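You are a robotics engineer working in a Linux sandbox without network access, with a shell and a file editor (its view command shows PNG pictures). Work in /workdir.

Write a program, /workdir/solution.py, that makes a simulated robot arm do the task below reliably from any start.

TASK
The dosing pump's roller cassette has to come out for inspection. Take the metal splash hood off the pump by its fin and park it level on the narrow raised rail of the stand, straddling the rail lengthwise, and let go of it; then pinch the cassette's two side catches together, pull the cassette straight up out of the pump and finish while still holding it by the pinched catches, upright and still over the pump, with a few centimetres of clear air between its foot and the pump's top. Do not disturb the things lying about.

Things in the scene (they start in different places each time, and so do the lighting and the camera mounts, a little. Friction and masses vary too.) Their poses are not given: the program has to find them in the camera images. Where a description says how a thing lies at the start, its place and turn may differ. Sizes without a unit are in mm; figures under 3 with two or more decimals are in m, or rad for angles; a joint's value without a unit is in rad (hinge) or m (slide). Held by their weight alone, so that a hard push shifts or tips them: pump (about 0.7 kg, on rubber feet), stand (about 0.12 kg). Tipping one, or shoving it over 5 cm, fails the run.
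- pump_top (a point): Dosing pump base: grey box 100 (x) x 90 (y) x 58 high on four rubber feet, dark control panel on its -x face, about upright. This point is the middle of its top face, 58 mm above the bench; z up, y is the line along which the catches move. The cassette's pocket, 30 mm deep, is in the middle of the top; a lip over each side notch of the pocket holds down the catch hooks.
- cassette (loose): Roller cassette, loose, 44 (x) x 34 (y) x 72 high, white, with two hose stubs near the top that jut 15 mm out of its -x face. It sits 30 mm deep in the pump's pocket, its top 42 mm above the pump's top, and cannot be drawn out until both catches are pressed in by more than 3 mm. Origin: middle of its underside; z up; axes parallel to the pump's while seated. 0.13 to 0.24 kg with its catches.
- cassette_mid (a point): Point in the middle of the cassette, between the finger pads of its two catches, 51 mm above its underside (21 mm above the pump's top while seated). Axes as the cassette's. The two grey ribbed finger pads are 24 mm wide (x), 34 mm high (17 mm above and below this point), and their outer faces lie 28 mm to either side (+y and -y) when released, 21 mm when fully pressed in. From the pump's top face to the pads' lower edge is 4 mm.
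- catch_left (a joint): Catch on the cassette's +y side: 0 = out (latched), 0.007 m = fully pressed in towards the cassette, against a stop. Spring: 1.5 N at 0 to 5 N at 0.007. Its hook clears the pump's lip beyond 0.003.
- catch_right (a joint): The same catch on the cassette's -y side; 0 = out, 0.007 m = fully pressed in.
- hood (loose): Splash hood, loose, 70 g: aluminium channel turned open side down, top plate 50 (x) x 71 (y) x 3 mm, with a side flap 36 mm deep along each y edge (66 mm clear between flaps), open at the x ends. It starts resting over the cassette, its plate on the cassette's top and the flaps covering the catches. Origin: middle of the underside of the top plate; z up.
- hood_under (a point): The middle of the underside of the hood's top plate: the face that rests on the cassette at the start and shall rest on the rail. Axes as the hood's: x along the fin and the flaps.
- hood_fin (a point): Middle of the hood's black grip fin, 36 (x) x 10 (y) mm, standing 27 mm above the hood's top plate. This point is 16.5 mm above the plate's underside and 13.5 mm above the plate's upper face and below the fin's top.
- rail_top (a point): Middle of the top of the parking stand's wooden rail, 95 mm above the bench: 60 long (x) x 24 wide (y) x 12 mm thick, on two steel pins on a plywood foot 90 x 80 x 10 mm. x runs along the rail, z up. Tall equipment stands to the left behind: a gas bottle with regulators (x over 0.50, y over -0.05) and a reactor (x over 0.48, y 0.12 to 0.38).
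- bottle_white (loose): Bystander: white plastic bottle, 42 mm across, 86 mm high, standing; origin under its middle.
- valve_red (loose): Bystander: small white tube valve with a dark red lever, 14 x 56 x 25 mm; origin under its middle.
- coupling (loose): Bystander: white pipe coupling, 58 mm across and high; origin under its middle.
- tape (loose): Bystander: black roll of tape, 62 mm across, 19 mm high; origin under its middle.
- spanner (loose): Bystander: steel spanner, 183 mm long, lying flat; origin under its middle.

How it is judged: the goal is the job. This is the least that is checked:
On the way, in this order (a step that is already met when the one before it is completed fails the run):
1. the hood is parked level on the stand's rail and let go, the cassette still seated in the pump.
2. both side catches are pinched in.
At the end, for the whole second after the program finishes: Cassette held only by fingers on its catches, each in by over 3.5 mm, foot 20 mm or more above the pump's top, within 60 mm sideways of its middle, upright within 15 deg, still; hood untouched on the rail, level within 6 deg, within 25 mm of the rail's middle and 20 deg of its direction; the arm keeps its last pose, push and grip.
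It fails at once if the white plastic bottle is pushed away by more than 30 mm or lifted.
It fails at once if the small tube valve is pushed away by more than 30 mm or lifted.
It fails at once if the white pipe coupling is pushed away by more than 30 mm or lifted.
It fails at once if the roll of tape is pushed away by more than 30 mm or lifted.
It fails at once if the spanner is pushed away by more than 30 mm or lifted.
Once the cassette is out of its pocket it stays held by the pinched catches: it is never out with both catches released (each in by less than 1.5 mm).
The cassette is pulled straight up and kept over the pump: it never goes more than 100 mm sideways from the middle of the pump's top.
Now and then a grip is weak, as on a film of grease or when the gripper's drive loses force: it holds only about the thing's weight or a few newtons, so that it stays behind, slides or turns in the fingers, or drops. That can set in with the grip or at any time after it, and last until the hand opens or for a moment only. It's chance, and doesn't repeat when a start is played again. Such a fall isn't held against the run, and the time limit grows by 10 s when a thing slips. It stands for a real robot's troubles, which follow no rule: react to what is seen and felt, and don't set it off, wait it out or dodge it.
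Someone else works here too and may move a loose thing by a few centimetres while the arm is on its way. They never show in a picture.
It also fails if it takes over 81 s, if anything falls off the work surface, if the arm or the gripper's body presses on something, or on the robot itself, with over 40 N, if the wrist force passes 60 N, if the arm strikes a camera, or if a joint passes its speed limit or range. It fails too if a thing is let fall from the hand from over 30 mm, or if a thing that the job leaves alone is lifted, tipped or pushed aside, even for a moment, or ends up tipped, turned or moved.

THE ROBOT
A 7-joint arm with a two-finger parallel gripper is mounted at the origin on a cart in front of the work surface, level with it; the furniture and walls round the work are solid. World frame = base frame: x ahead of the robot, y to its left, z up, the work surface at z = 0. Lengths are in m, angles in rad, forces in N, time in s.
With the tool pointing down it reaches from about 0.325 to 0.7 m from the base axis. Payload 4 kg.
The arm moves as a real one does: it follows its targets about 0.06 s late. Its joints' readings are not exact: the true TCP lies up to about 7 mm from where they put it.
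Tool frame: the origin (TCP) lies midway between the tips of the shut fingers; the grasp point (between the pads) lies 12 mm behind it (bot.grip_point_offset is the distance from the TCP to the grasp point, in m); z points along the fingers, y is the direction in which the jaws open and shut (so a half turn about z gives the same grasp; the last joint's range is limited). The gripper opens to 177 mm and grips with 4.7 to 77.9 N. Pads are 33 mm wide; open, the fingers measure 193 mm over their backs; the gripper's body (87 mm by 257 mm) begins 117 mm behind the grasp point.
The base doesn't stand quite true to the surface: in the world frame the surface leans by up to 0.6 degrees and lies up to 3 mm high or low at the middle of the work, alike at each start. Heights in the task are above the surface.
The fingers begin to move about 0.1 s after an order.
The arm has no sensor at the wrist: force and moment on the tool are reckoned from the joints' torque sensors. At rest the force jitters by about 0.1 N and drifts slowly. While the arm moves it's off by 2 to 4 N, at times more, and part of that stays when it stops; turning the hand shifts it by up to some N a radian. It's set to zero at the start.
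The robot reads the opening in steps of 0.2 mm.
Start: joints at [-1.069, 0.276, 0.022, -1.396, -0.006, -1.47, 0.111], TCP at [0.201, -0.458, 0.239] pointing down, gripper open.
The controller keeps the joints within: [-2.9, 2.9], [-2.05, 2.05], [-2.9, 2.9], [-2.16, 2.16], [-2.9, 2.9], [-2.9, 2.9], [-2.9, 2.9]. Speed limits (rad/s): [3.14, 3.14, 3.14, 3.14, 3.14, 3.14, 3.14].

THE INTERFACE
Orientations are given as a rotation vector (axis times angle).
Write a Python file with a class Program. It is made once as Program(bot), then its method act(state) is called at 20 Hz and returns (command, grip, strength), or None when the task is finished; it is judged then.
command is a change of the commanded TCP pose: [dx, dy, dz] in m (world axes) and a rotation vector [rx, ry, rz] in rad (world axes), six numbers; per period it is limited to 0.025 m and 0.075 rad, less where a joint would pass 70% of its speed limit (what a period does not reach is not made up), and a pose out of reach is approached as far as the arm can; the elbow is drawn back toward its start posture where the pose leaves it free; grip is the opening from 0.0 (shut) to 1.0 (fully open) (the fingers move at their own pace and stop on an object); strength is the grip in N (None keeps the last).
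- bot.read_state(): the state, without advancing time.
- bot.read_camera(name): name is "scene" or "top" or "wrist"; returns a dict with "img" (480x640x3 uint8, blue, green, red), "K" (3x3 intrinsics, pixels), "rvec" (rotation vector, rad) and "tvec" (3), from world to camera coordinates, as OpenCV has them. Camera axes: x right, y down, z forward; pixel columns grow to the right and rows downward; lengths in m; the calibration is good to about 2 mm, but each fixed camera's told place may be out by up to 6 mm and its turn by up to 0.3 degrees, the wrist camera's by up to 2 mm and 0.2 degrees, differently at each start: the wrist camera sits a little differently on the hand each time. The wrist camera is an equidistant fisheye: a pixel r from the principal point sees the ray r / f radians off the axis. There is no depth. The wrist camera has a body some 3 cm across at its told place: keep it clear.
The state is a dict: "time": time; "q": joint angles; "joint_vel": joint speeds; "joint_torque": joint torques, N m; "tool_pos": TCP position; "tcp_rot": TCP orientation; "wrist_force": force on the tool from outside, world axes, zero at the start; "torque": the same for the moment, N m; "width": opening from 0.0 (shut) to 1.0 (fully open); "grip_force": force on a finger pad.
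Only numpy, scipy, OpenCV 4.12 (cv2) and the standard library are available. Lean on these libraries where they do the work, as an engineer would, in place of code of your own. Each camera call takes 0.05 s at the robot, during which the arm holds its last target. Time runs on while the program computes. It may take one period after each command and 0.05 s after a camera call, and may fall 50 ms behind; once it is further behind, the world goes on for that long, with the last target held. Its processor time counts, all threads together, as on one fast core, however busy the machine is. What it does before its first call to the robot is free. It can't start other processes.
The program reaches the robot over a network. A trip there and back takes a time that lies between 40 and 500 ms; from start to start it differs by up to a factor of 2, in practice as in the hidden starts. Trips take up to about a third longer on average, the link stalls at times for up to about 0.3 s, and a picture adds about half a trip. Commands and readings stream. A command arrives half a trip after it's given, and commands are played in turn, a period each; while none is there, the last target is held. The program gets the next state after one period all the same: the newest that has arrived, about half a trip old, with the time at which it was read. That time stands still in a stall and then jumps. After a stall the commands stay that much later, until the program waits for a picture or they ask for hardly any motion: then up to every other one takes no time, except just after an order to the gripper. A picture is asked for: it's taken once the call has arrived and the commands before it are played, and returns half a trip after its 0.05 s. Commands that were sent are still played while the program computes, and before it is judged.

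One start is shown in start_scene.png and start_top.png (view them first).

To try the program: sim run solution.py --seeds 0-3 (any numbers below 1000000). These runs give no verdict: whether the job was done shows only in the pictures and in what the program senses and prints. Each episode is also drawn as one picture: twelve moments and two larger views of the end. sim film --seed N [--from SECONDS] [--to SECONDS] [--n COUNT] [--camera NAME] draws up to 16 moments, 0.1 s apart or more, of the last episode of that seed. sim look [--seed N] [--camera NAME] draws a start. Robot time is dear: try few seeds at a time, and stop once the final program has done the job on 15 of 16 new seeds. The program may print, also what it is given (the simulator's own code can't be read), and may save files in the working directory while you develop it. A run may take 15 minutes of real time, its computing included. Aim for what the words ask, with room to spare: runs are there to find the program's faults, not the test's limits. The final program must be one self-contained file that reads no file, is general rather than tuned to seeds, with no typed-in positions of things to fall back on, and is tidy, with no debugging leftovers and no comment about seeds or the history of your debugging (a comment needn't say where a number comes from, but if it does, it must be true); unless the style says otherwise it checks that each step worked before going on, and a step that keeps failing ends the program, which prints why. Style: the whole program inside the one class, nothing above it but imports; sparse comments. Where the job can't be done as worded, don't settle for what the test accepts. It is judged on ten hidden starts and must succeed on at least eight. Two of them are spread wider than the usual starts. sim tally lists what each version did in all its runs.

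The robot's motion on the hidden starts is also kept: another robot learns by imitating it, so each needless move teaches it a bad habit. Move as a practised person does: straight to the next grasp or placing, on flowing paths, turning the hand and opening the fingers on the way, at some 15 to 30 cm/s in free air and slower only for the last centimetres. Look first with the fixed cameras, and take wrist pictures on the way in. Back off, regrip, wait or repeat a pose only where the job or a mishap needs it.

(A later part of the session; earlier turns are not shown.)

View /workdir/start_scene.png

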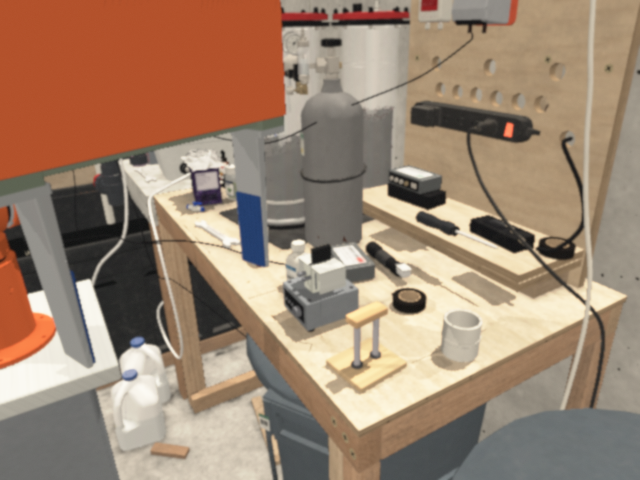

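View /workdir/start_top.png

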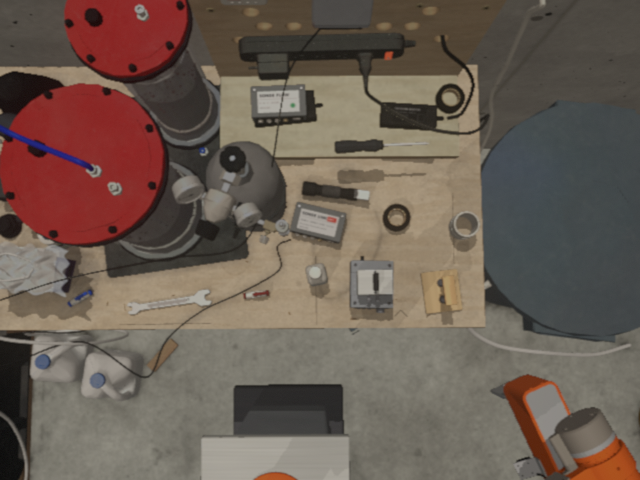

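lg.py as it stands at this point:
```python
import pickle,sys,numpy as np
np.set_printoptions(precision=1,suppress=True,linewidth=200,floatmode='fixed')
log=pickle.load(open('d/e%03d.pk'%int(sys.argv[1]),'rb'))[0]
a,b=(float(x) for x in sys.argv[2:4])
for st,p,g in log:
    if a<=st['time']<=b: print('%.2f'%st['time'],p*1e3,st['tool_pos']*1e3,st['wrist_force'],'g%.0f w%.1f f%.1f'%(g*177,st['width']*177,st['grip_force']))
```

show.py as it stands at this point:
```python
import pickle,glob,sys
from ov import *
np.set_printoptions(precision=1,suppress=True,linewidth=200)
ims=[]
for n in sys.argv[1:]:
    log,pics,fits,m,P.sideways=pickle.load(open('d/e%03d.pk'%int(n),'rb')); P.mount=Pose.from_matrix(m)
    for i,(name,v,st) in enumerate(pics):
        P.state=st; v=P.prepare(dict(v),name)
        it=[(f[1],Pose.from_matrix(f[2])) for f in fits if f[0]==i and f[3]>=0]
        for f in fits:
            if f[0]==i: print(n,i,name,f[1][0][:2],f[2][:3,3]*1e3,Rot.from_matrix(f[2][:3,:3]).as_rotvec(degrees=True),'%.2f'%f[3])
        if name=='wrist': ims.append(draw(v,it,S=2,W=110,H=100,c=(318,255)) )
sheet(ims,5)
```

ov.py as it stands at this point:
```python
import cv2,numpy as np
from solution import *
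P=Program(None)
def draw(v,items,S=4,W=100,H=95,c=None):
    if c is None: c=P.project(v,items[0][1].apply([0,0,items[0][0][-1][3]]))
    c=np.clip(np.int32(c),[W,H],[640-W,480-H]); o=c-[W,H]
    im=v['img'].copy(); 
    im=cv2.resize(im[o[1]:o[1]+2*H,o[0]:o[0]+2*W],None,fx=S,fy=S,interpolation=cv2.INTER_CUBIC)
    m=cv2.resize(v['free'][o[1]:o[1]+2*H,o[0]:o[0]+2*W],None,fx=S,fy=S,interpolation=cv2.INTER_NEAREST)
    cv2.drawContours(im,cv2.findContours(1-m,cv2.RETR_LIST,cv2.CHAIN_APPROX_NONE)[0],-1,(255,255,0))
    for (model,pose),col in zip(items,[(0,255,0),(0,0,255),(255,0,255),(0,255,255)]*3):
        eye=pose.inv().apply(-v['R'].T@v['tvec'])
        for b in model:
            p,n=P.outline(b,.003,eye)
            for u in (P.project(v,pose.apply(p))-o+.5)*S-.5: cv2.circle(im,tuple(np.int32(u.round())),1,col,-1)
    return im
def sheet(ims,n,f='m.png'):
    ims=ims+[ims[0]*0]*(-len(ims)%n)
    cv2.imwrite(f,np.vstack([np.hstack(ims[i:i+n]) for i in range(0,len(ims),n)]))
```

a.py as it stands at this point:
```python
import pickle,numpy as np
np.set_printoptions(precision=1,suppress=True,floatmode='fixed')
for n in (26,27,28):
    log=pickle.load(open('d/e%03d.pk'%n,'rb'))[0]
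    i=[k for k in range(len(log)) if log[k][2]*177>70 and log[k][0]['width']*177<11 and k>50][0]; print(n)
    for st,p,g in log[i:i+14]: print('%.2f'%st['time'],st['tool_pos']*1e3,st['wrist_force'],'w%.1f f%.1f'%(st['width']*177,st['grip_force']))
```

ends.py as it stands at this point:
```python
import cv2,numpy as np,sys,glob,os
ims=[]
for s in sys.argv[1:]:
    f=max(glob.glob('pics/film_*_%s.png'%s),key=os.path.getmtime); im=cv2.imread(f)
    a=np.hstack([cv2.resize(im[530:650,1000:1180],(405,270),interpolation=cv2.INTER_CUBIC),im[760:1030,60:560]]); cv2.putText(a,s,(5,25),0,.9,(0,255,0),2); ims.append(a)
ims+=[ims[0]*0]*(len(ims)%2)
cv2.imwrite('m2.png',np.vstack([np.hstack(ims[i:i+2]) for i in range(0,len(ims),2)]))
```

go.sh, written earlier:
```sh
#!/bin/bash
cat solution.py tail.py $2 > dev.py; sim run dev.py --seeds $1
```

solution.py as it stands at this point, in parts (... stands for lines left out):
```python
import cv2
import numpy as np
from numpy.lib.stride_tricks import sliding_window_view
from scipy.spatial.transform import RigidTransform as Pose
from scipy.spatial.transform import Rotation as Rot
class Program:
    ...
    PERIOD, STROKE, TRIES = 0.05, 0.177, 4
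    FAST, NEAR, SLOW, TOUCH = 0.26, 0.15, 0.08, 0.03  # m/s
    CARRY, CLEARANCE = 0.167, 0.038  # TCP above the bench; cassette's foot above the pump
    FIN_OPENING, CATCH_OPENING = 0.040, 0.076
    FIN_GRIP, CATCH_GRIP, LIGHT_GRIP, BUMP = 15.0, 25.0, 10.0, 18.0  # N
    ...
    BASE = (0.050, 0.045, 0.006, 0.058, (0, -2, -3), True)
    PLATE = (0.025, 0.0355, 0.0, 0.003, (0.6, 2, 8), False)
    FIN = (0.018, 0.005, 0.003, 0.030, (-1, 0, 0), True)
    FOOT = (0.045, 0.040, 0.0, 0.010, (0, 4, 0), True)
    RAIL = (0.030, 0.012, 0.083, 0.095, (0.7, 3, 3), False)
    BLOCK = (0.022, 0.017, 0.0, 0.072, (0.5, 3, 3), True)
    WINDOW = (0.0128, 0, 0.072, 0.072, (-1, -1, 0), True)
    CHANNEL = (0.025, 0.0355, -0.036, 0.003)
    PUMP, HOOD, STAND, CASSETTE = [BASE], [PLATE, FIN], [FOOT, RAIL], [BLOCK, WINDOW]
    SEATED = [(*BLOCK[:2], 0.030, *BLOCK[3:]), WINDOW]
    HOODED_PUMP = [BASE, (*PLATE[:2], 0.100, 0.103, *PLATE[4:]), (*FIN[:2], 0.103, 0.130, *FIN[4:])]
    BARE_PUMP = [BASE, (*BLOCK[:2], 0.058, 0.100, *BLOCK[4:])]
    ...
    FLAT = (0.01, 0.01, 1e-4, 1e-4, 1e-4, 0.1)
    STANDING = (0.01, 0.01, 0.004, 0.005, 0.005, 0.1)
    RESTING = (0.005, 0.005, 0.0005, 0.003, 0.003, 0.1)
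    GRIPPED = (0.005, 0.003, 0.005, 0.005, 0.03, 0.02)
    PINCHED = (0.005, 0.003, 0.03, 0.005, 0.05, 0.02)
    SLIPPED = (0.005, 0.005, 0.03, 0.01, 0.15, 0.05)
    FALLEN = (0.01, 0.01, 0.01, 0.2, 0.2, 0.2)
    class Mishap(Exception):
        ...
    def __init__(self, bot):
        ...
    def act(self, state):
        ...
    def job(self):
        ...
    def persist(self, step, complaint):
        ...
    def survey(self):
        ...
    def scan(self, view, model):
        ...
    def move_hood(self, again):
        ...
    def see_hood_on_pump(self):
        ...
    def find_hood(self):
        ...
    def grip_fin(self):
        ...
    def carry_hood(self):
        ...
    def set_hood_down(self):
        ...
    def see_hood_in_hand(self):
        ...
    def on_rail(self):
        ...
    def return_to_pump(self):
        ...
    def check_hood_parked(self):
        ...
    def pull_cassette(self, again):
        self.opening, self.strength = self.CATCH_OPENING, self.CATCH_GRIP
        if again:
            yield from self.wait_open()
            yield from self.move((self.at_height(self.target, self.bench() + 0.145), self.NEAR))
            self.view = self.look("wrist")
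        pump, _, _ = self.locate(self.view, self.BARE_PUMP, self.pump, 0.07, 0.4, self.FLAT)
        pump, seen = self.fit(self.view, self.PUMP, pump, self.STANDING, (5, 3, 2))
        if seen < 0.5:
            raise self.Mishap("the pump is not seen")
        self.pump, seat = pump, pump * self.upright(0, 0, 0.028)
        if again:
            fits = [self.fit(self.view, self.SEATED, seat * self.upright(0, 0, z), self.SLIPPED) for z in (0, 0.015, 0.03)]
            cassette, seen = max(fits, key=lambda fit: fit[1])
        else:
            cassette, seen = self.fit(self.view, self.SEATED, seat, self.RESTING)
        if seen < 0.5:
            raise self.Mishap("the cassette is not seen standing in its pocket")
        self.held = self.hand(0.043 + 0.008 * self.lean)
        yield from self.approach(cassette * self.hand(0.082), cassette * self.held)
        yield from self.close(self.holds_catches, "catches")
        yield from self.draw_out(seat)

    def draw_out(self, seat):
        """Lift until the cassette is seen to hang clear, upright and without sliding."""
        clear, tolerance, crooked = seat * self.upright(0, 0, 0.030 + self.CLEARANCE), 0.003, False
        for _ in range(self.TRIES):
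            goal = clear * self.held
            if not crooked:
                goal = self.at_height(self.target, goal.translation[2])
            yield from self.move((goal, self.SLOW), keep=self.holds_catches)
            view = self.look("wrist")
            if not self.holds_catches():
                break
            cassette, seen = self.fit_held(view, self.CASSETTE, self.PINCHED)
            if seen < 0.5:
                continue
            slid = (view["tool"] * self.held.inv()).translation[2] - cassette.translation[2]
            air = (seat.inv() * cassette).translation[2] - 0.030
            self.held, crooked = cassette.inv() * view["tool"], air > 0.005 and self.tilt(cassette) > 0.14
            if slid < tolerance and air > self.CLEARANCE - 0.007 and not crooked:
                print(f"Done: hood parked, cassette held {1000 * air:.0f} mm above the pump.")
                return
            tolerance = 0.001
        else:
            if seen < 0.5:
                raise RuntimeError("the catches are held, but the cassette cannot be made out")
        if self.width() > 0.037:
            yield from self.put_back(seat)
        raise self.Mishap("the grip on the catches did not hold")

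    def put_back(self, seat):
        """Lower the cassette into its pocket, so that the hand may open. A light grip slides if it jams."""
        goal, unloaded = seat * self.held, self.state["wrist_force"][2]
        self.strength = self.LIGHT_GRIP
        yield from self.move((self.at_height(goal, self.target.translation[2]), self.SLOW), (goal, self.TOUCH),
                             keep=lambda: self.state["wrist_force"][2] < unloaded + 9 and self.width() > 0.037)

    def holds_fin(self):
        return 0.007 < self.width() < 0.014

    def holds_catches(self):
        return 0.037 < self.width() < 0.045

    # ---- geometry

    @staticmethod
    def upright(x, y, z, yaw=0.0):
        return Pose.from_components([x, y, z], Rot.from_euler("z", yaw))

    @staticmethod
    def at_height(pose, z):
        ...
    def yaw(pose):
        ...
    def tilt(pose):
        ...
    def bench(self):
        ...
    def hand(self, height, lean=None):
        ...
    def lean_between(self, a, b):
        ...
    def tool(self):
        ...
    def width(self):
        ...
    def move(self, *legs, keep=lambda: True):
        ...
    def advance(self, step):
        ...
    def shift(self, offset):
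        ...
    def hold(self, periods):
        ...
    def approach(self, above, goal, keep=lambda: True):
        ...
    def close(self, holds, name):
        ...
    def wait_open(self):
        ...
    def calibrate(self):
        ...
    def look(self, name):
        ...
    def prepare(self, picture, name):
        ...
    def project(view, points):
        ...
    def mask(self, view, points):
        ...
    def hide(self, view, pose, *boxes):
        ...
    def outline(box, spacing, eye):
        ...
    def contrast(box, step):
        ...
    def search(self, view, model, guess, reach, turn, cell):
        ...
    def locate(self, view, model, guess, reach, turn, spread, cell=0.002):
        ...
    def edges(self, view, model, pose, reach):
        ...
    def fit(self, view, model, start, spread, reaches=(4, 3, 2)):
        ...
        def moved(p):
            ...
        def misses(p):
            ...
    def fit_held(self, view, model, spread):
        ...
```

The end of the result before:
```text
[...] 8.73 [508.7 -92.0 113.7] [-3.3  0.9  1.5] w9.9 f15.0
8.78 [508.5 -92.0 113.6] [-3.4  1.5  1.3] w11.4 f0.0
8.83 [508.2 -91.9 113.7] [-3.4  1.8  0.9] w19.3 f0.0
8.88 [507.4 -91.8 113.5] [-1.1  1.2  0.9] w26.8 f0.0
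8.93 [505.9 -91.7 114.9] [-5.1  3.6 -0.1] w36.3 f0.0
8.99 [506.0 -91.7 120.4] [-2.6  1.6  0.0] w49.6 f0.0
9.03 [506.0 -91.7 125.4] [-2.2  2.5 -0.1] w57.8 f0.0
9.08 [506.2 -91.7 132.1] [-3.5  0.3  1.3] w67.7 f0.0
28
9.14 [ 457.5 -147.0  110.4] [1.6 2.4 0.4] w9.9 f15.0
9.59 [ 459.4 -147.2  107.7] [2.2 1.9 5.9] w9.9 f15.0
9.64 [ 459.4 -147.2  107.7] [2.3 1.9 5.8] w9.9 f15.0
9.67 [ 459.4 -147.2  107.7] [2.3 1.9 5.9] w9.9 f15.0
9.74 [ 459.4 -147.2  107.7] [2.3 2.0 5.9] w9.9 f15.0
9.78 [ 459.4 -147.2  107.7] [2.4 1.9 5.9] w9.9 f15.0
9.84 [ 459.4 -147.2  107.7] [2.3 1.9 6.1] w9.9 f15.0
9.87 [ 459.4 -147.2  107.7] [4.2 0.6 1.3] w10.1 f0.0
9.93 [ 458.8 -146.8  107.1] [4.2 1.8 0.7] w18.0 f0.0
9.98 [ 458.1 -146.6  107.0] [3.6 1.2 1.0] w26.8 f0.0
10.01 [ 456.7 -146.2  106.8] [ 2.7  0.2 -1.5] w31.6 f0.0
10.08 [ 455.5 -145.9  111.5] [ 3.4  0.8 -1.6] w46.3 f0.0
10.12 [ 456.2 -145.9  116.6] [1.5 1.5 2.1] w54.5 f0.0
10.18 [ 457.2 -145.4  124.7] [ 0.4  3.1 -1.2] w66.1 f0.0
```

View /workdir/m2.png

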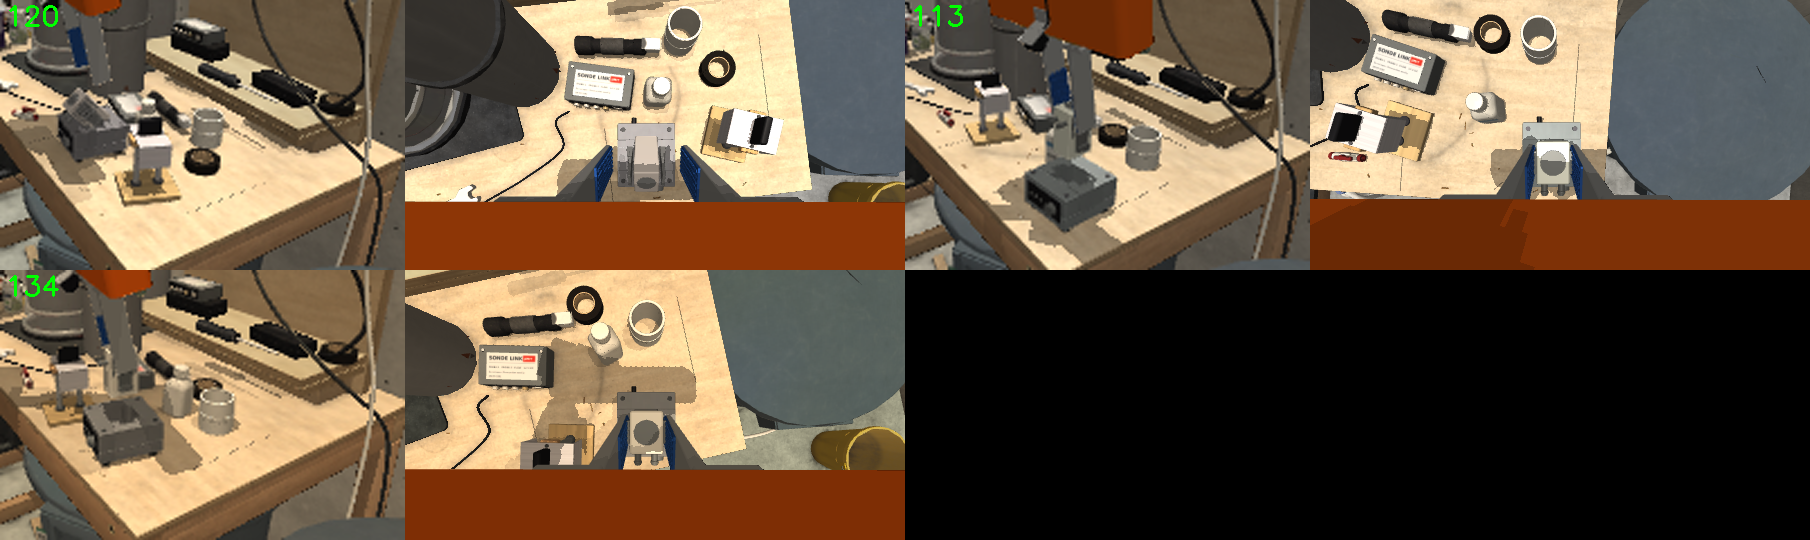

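```bash
cd /workdir; python3 lg.py 26 18.3 24.2 | awk 'NR%3==0'; python3 show.py 26 | tail -16;  sim film --seed 120 --from 19.4 --to 23.9 --n 16 --camera scene; python3 - <<'E'
import cv2,glob,os,numpy as np
f=max(glob.glob('/workdir/pics/part_*_120.png'),key=os.path.getmtime); im=cv2.imread(f); print(im.shape)
h,w=im.shape[0]//4,im.shape[1]//4
T=[cv2.resize(im[r*h+int(.38*h):r*h+int(.68*h),c*w+int(.38*w):c*w+int(.62*w)],(400,375),interpolation=cv2.INTER_CUBIC) for r in range(4) for c in range(4)]
cv2.imwrite('/workdir/m2.png',np.vstack([np.hstack(T[i:i+4]) for i in range(0,16,4)]))
E
```

View /workdir/m2.png

View /workdir/m.png

```text
18.43 [ 491.8 -157.4   88.6] [ 491.3 -157.7   70.0] [-2.5 -2.0  0.2] g0 w38.9 f25.0
18.58 [ 491.8 -157.4  100.6] [ 490.6 -157.1   72.4] [ 0.9 -0.2 -3.3] g0 w38.9 f25.0
18.73 [ 491.8 -157.4  112.6] [ 491.2 -157.2   84.5] [ 0.0 -2.0  0.7] g0 w38.9 f25.0
18.88 [ 491.8 -157.4  124.6] [ 491.3 -157.4   97.5] [ 0.3 -2.3 -2.1] g0 w38.9 f25.0
19.03 [ 491.8 -157.4  134.3] [ 491.9 -156.9  110.1] [-0.9 -0.7 -2.7] g0 w38.9 f25.0
19.18 [ 491.8 -157.4  136.6] [ 491.8 -157.1  122.2] [ 0.7 -1.7 -2.6] g0 w38.9 f25.0
19.73 [ 491.9 -157.3  136.3] [ 491.5 -157.6  138.2] [-0.9 -1.8 -1.0] g0 w49.0 f3.1
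19.88 [ 492.1 -157.1  133.6] [ 491.6 -157.6  138.2] [-1.1 -1.6 -1.0] g0 w49.0 f3.1
20.04 [ 492.1 -157.1  129.2] [ 491.5 -157.6  138.2] [-1.0 -1.5 -1.1] g0 w49.0 f3.1
20.19 [ 492.1 -157.1  124.7] [ 492.6 -157.8  138.4] [-2.0  0.2 -0.6] g0 w49.0 f3.1
20.32 [ 492.1 -157.1  120.3] [ 493.4 -158.1  135.0] [ 0.3 -2.1 -0.6] g0 w49.0 f3.1
20.48 [ 492.1 -157.1  115.9] [ 492.5 -157.8  128.7] [ 0.7 -1.1  0.1] g0 w49.0 f3.1
20.62 [ 492.1 -157.1  111.4] [ 492.2 -157.5  123.8] [ 0.7 -1.9  0.7] g0 w49.0 f3.1
20.79 [ 492.1 -157.1  107.0] [ 492.1 -157.4  118.8] [ 1.1 -2.4 -1.5] g0 w49.0 f3.1
20.94 [ 492.1 -157.1  102.6] [ 492.0 -157.3  114.2] [-1.3 -2.3 -1.1] g0 w49.0 f3.1
21.07 [ 492.1 -157.1   98.1] [ 492.0 -157.3  110.3] [ 2.3 -1.6 -1.0] g0 w49.0 f3.1
21.25 [ 492.1 -157.1   93.7] [ 492.0 -157.3  105.1] [-0.8 -0.4 -0.3] g0 w49.0 f3.1
21.39 [ 492.1 -157.1   89.3] [ 492.0 -157.3  100.9] [-0.9 -0.6 -0.3] g0 w49.0 f3.1
21.54 [ 492.1 -157.1   84.8] [ 492.5 -157.6   97.1] [-2.0 -1.2  2.4] g0 w49.0 f3.1
21.69 [ 492.1 -157.1   80.4] [ 491.7 -157.6   92.5] [-3.8 -0.7  5.1] g0 w49.0 f3.2
21.84 [ 492.1 -157.1   76.0] [ 491.1 -157.8   87.8] [-5.2 -1.5  6.4] g0 w49.0 f3.2
21.99 [ 492.1 -157.1   71.6] [ 491.0 -157.9   83.1] [-5.3  0.9  5.0] g0 w49.0 f3.2
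22.14 [ 492.1 -157.1   68.9] [ 491.1 -157.8   78.6] [-4.0 -0.1  3.8] g0 w49.0 f3.2
22.30 [ 492.1 -157.1   68.6] [ 491.1 -157.9   73.9] [-3.3  1.0  2.2] g76 w49.0 f3.2
22.43 [ 492.1 -157.1   68.6] [ 491.2 -157.6   70.7] [-4.6 -1.2  2.8] g76 w49.0 f3.2
22.58 [ 492.1 -157.1   68.6] [ 491.6 -157.6   70.1] [-6.1 -1.3  3.2] g76 w49.0 f3.2
22.74 [ 492.1 -157.1   68.6] [ 493.6 -157.0   70.3] [-1.2 -0.8  0.6] g76 w61.5 f0.0
22.90 [ 492.1 -157.1   72.7] [ 494.0 -155.7   70.3] [-0.6 -0.9 -0.5] g76 w75.5 f0.0
23.05 [ 492.1 -157.1   90.3] [ 493.1 -156.1   70.1] [-0.6 -1.5  0.6] g76 w76.0 f0.0
23.18 [ 492.1 -157.1  111.9] [ 491.4 -156.1   69.8] [ 0.1  0.2 -0.1] g76 w76.0 f0.0
23.34 [ 492.1 -157.1  132.2] [ 490.3 -155.8   81.9] [ 0.3  0.0 -1.1] g76 w76.0 f0.0
23.49 [ 492.1 -157.1  140.6] [ 491.0 -156.5  104.0] [-2.7  1.0  0.9] g76 w76.0 f0.0
24.14 [ 492.1 -157.1  141.1] [ 491.3 -157.8  141.9] [-0.8 -2.2  1.0] g76 w76.0 f0.0
26 7 wrist (0.022, 0.017) [ 491.8 -157.4   23.9] [ 0.  -0.  -6.1] 0.97
26 9 wrist (0.05, 0.045) [ 492.  -157.5   -4.2] [-0.   0.  -6.1] 0.73
26 9 wrist (0.05, 0.045) [ 492.  -157.5   -4.2] [-0.   0.  -6.2] 0.88
26 9 wrist (0.022, 0.017) [ 489.1 -157.1    9.6] [ 0.9 17.2 -5.2] 0.27
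26 9 wrist (0.022, 0.017) [ 490.  -157.3   10.6] [ 0.9 16.5 -6.5] 0.24
26 9 wrist (0.022, 0.017) [ 490.2 -157.2   30.7] [-0.2 -4.1 -5.9] 0.24
26 10 wrist (0.05, 0.045) [ 492.1 -157.5   -4.2] [-0.   0.  -6.1] 0.73
26 10 wrist (0.05, 0.045) [ 492.1 -157.5   -3.9] [-0.  0. -6.] 0.88
26 10 wrist (0.022, 0.017) [ 494.6 -157.7   10.2] [ 0.4  7.4 -5.5] 0.26
26 10 wrist (0.022, 0.017) [ 490.2 -157.2   31.2] [-0.2 -4.  -5.9] 0.28
26 10 wrist (0.022, 0.017) [ 490.  -157.1   31.6] [-0.2 -3.9 -5.8] 0.29
26 11 wrist (0.05, 0.045) [ 492.1 -157.4   -3.9] [-0.  0. -6.] 0.73
26 11 wrist (0.05, 0.045) [ 492.1 -157.4   -3.9] [-0. -0. -6.] 0.89
26 11 wrist (0.022, 0.017) [ 494.4 -157.7    7.2] [ 0.4  7.5 -6.3] 0.27
26 11 wrist (0.022, 0.017) [ 490.3 -157.2   30.8] [-0.2 -4.  -6.1] 0.27
26 11 wrist (0.022, 0.017) [ 490.1 -157.2   32.3] [-0.2 -4.  -6.3] 0.30
picture: /workdir/pics/part_3_120.png
(900, 1200, 3)
```

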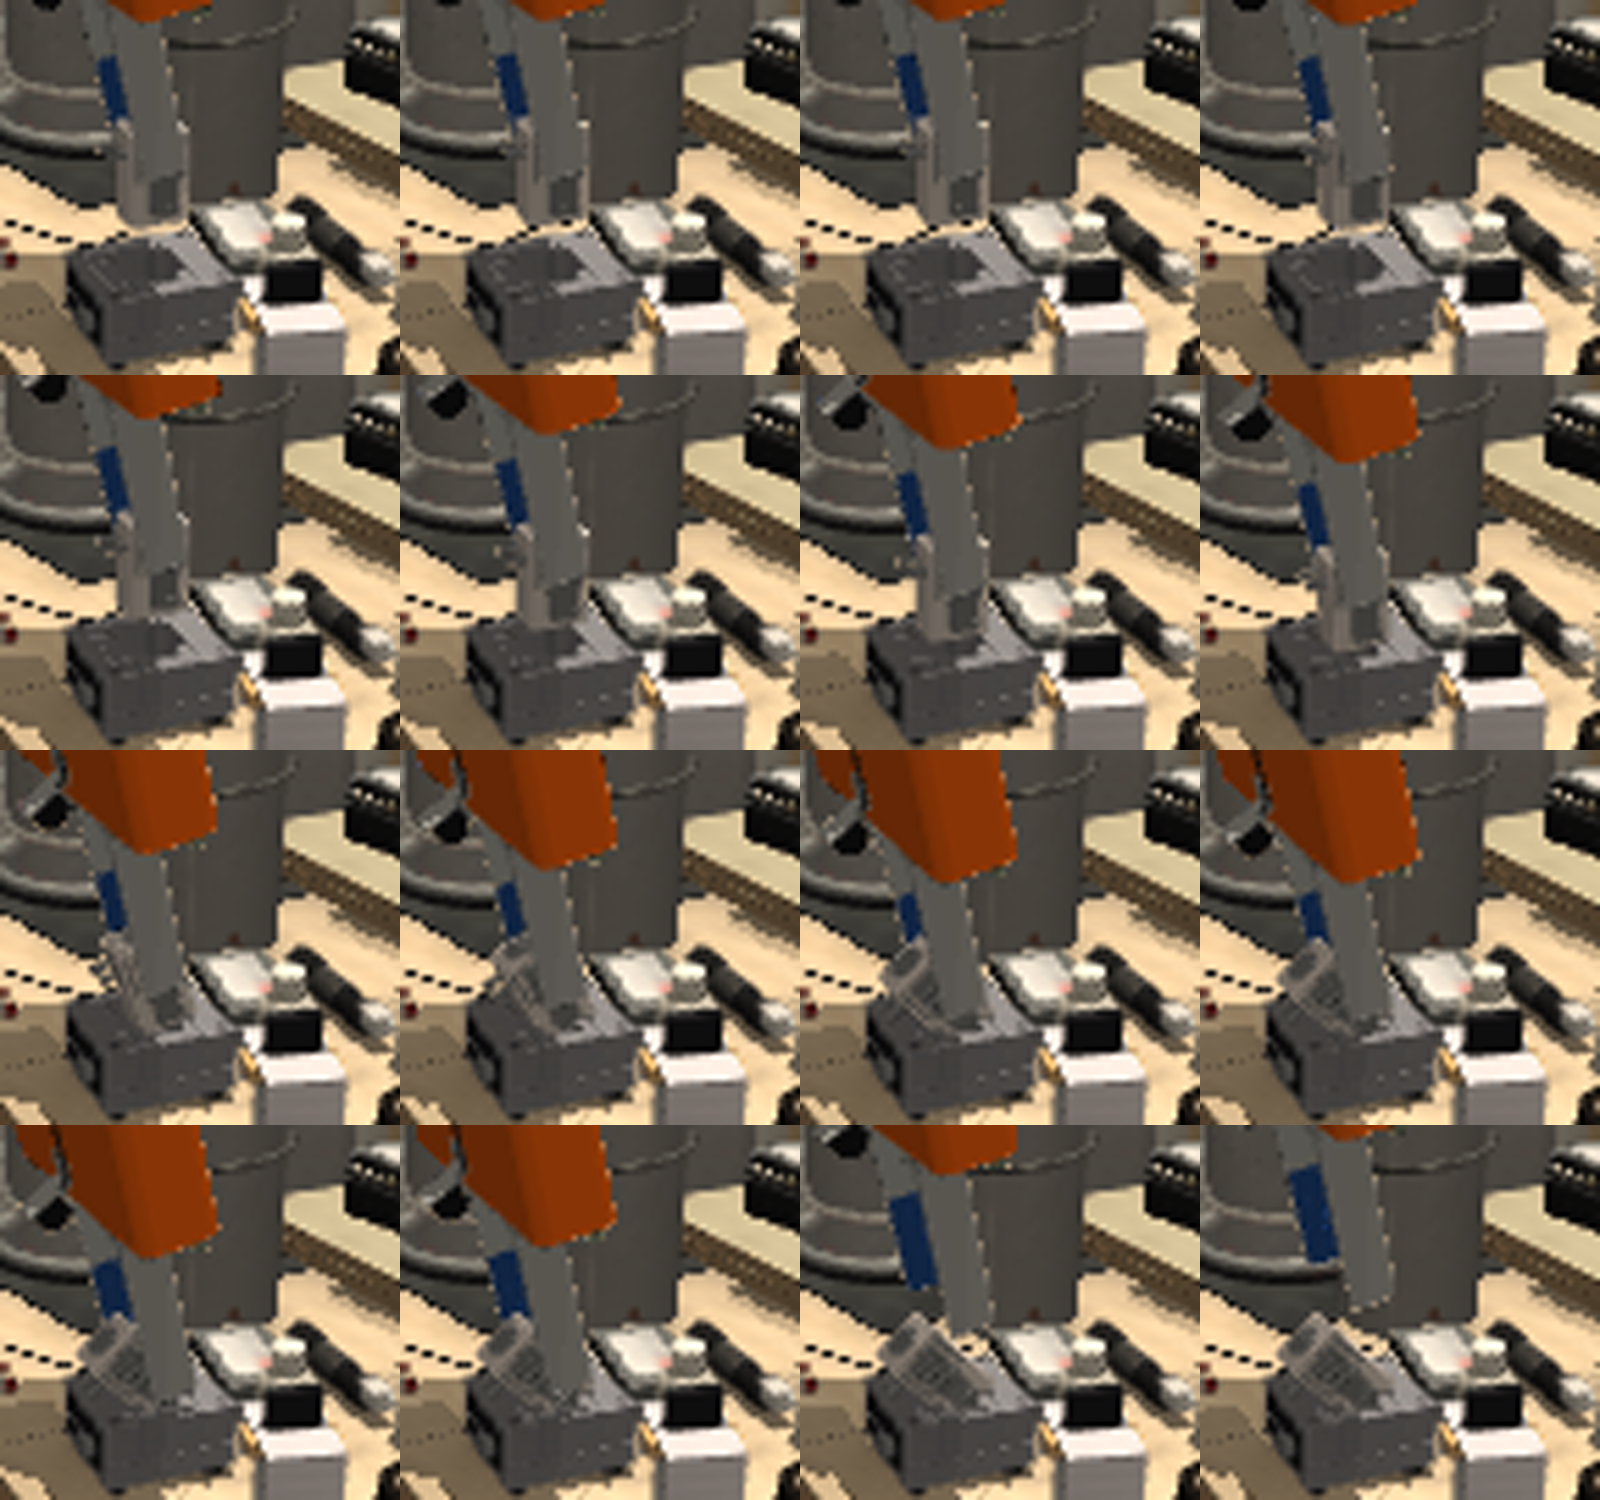

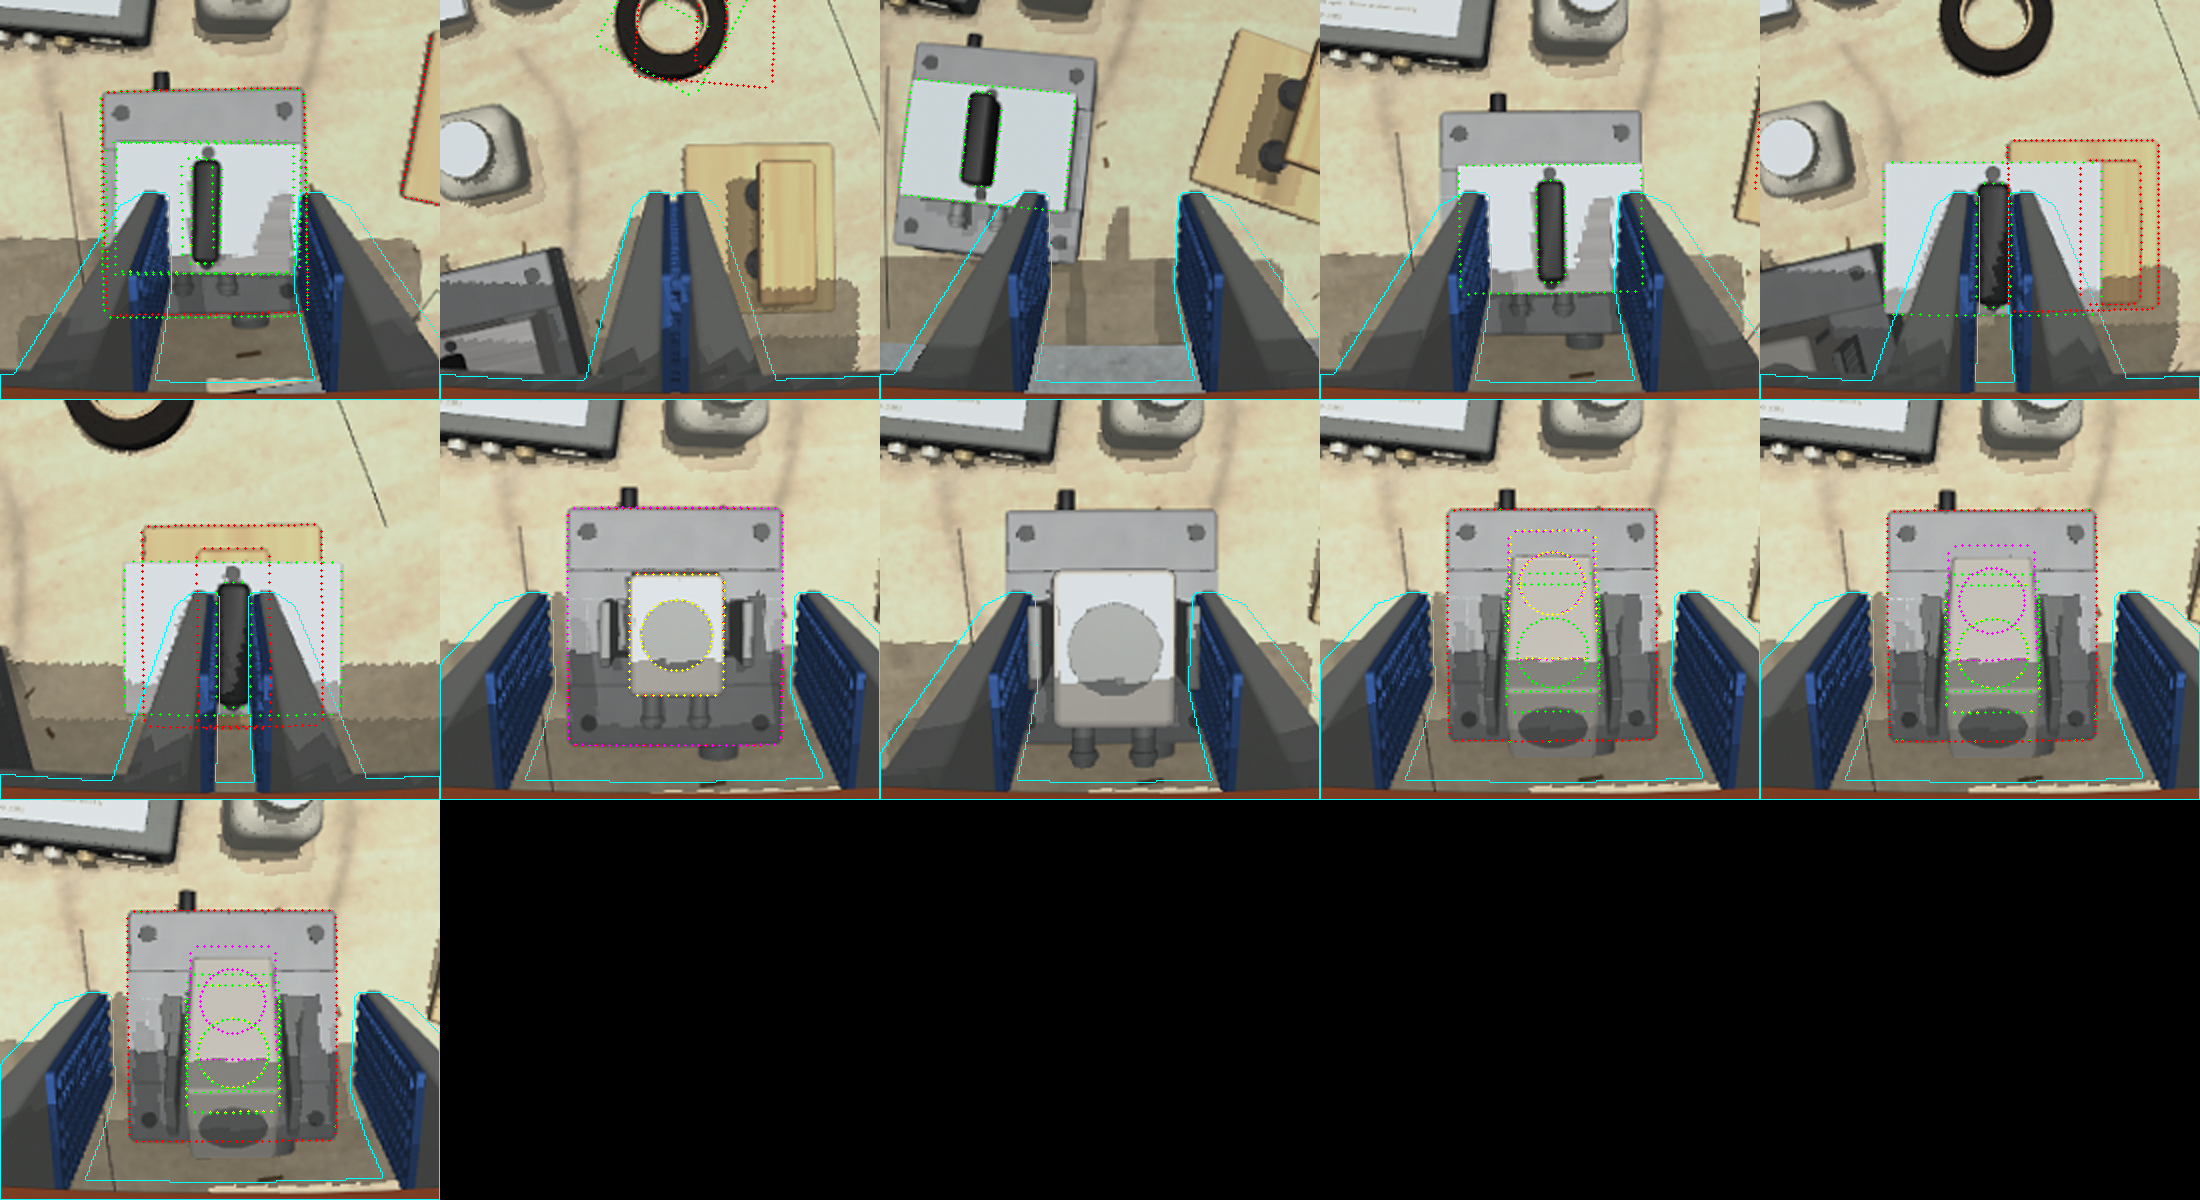

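```bash
cd /workdir; cat > a.py <<'E'
import pickle
from ov import *
np.set_printoptions(precision=1,suppress=True)
for n,i in ((26,8),(14,9),(14,10),(27,5),(19,5),(18,5)):
    log,pics,fits,m,P.sideways=pickle.load(open('d/e%03d.pk'%n,'rb')); P.mount=Pose.from_matrix(m)
    P.state=pics[i][2]; v=P.prepare(dict(pics[i][1]),'wrist')
    c=Pose.from_matrix([f for f in fits if f[1][0][0]==.022 and f[0]<i][-1][2]); pu=Pose.from_matrix([f for f in fits if f[1][0][0]==.05 and f[0]<i][-1][2])
    e=P.at_height(c,v['tool'].translation[2]-.045)
    for sp in (P.PINCHED,P.SLIPPED):
        k,q=P.fit(v,P.CASSETTE,e,sp); r=pu.inv()*k; print(n,i,'w%.0f'%(P.width()*1e3),r.translation*1e3,r.rotation.as_rotvec(degrees=True),'%.2f'%q,'top',(r.apply([0,0,.072])*1e3)[:2],'seated',(pu.inv()*c).translation*1e3,'tool',pu.inv().apply(v['tool'].translation)*1e3)
E
python3 a.py
```

```text
26 8 w49 [-0.3 -0.5 96.8] [ 0.   0.6 -0.3] 0.91 top [ 0.4 -0.6] seated [-0.3 -0.4 28.1] tool [ -0.2  -0.4 142.4]
26 8 w49 [-1.  -0.5 96.7] [ 0.   1.1 -0.3] 0.90 top [ 0.4 -0.6] seated [-0.3 -0.4 28.1] tool [ -0.2  -0.4 142.4]
14 9 w49 [-0.8 -0.6 98.6] [ 0.  -0.1  0.1] 0.77 top [-0.8 -0.6] seated [-0.5 -0.4 28. ] tool [ -0.6  -0.6 138.9]
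14 9 w49 [-0.8 -0.6 98.5] [ 0.  -0.1 -0. ] 0.76 top [-0.9 -0.6] seated [-0.5 -0.4 28. ] tool [ -0.6  -0.6 138.9]
14 10 w76 [  1.3  -1.  108.3] [-0.   2.7 -0.4] 0.31 top [ 4.7 -1. ] seated [-0.6 -0.7 98.5] tool [ -0.1  -0.3 143.5]
14 10 w76 [  1.6  -0.8 109.9] [-0.   3.1 -1. ] 0.30 top [ 5.5 -0.8] seated [-0.6 -0.7 98.5] tool [ -0.1  -0.3 143.5]
27 5 w39 [-1.1  0.  97.2] [-0.   0.1 -0. ] 0.99 top [-1.  0.] seated [-0.3 -0.2 28.1] tool [ -0.2  -0.  142.2]
27 5 w39 [-1.1  0.  97.3] [-0.   0.1 -0. ] 1.00 top [-0.9  0. ] seated [-0.3 -0.2 28.1] tool [ -0.2  -0.  142.2]
19 5 w39 [-0.2 -0.5 96.6] [-0.  -0.4 -0.3] 0.96 top [-0.6 -0.5] seated [-0.1 -0.5 28.2] tool [ -0.1  -0.4 138.4]
19 5 w39 [-0.2 -0.5 96.6] [-0.  -0.4 -0.3] 0.96 top [-0.6 -0.5] seated [-0.1 -0.5 28.2] tool [ -0.1  -0.4 138.4]
18 5 w39 [-0.6 -0.3 94.7] [ 0.  -0.7 -0.3] 0.87 top [-1.5 -0.3] seated [-0.6 -0.2 27.9] tool [ -0.7  -0.2 139.1]
18 5 w39 [-0.6 -0.3 94.8] [ 0.  -0.7 -0.3] 0.88 top [-1.5 -0.3] seated [-0.6 -0.2 27.9] tool [ -0.7  -0.2 139.1]
```

```bash
cd /workdir; python3 - <<'E'
s=open('solution.py').read()
def rep(a,b):
    global s
    assert s.count(a)==1,(a,s.count(a)); s=s.replace(a,b)
a=s.index("    def put_back"); b=s.index("    def holds_fin")
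s=s[:a]+'''    def put_back(self, seat):
        """Lower the cassette into its pocket, so that the hand may open. The pocket is tight: one
        bottom edge goes in first and is slid to the wall. A light grip gives way if it jams."""
        def edge_at(x, z, tip):
            edge = Pose.from_components([x - 0.022, 0, 0.030 + z], Rot.from_euler("y", -tip))
            return seat * edge * self.upright(0.022, 0, 0) * self.held

        legs = [(seat * self.held, self.TOUCH)]
        if self.target.translation[2] > edge_at(0, -0.003, 0).translation[2]:
            legs[:0] = [(edge_at(0.004, 0.004, 0.17), self.SLOW), (edge_at(0.004, -0.005, 0.17), self.TOUCH),
                        (edge_at(-0.001, -0.005, 0.17), 0.02), (edge_at(-0.001, -0.007, 0), 0.02)]
        self.strength, unloaded = self.LIGHT_GRIP, self.state["wrist_force"][2]
        yield from self.move(*legs, keep=lambda: self.state["wrist_force"][2] < unloaded + 9 and self.width() > 0.037)

'''+s[b:]
rep('''            if not self.holds_catches():
                break
            cassette, seen = self.fit_held(view, self.CASSETTE, self.PINCHED)
            if seen < 0.5:
                continue
            slid = (view["tool"] * self.held.inv()).translation[2] - cassette.translation[2]
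            air = (seat.inv() * cassette).translation[2] - 0.030
            self.held, crooked = cassette.inv() * view["tool"], air > 0.005 and self.tilt(cassette) > 0.14
            if slid < tolerance and air > self.CLEARANCE - 0.007 and not crooked:
''','''            cassette, seen = self.fit_held(view, self.CASSETTE, self.PINCHED)
            slid = (view["tool"] * self.held.inv()).translation[2] - cassette.translation[2]
            air = (seat.inv() * cassette).translation[2] - 0.030
            if seen > 0.5:
                self.held, crooked = cassette.inv() * view["tool"], air > 0.005 and self.tilt(cassette) > 0.14
            if not self.holds_catches():
                break
            if seen > 0.5 and slid < tolerance and air > self.CLEARANCE - 0.007 and not crooked:
''')
rep('''            if seen < 0.5:
                raise RuntimeError("the catches''','''            if seen <= 0.5:
                raise RuntimeError("the catches''')
rep('''        if self.width() > 0.037:
            yield from self.put_back(seat)
''','''        if self.width() > 0.037 and slid < 0.03:
            yield from self.put_back(seat)
''')
open('solution.py','w').write(s)
E
t(){ (echo "PLAN=$2"; cat inj.py) > x_$1.py; ./go.sh $1 x_$1.py | grep -v 'drawn,'; }
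t 120 "{'pull':(18,'ajar')}"; t 126 "{'pull':(16,'ajar')}"; python3 ends.py 120 126
```

View /workdir/m2.png

```text
seed 120: ran (22.8 s, 0.27 s of it while the program computed)
  peaks (forces smoothed over 0.04 s; joint_speed as a share of its limit): {'wrist_N': 10.07, 'joint_speed': 0.26}
  printed:
    Mishap: the grip on the catches did not hold
    Done: hood parked, cassette held 37 mm above the pump.
    saved 29 lean 0.22 q4 -2.05 twwwwwww
1 run
seed 126: ran (23.12 s, 0.49 s of it while the program computed)
  peaks (forces smoothed over 0.04 s; joint_speed as a share of its limit): {'wrist_N': 9.55, 'joint_speed': 0.22}; upsets: ['stand was moved 18 mm at 5.4 s']
  printed:
    Mishap: the grip on the catches did not hold
    Done: hood parked, cassette held 40 mm above the pump.
    saved 30 lean 0.00 q4 -1.81 twwwwwww
1 run
```

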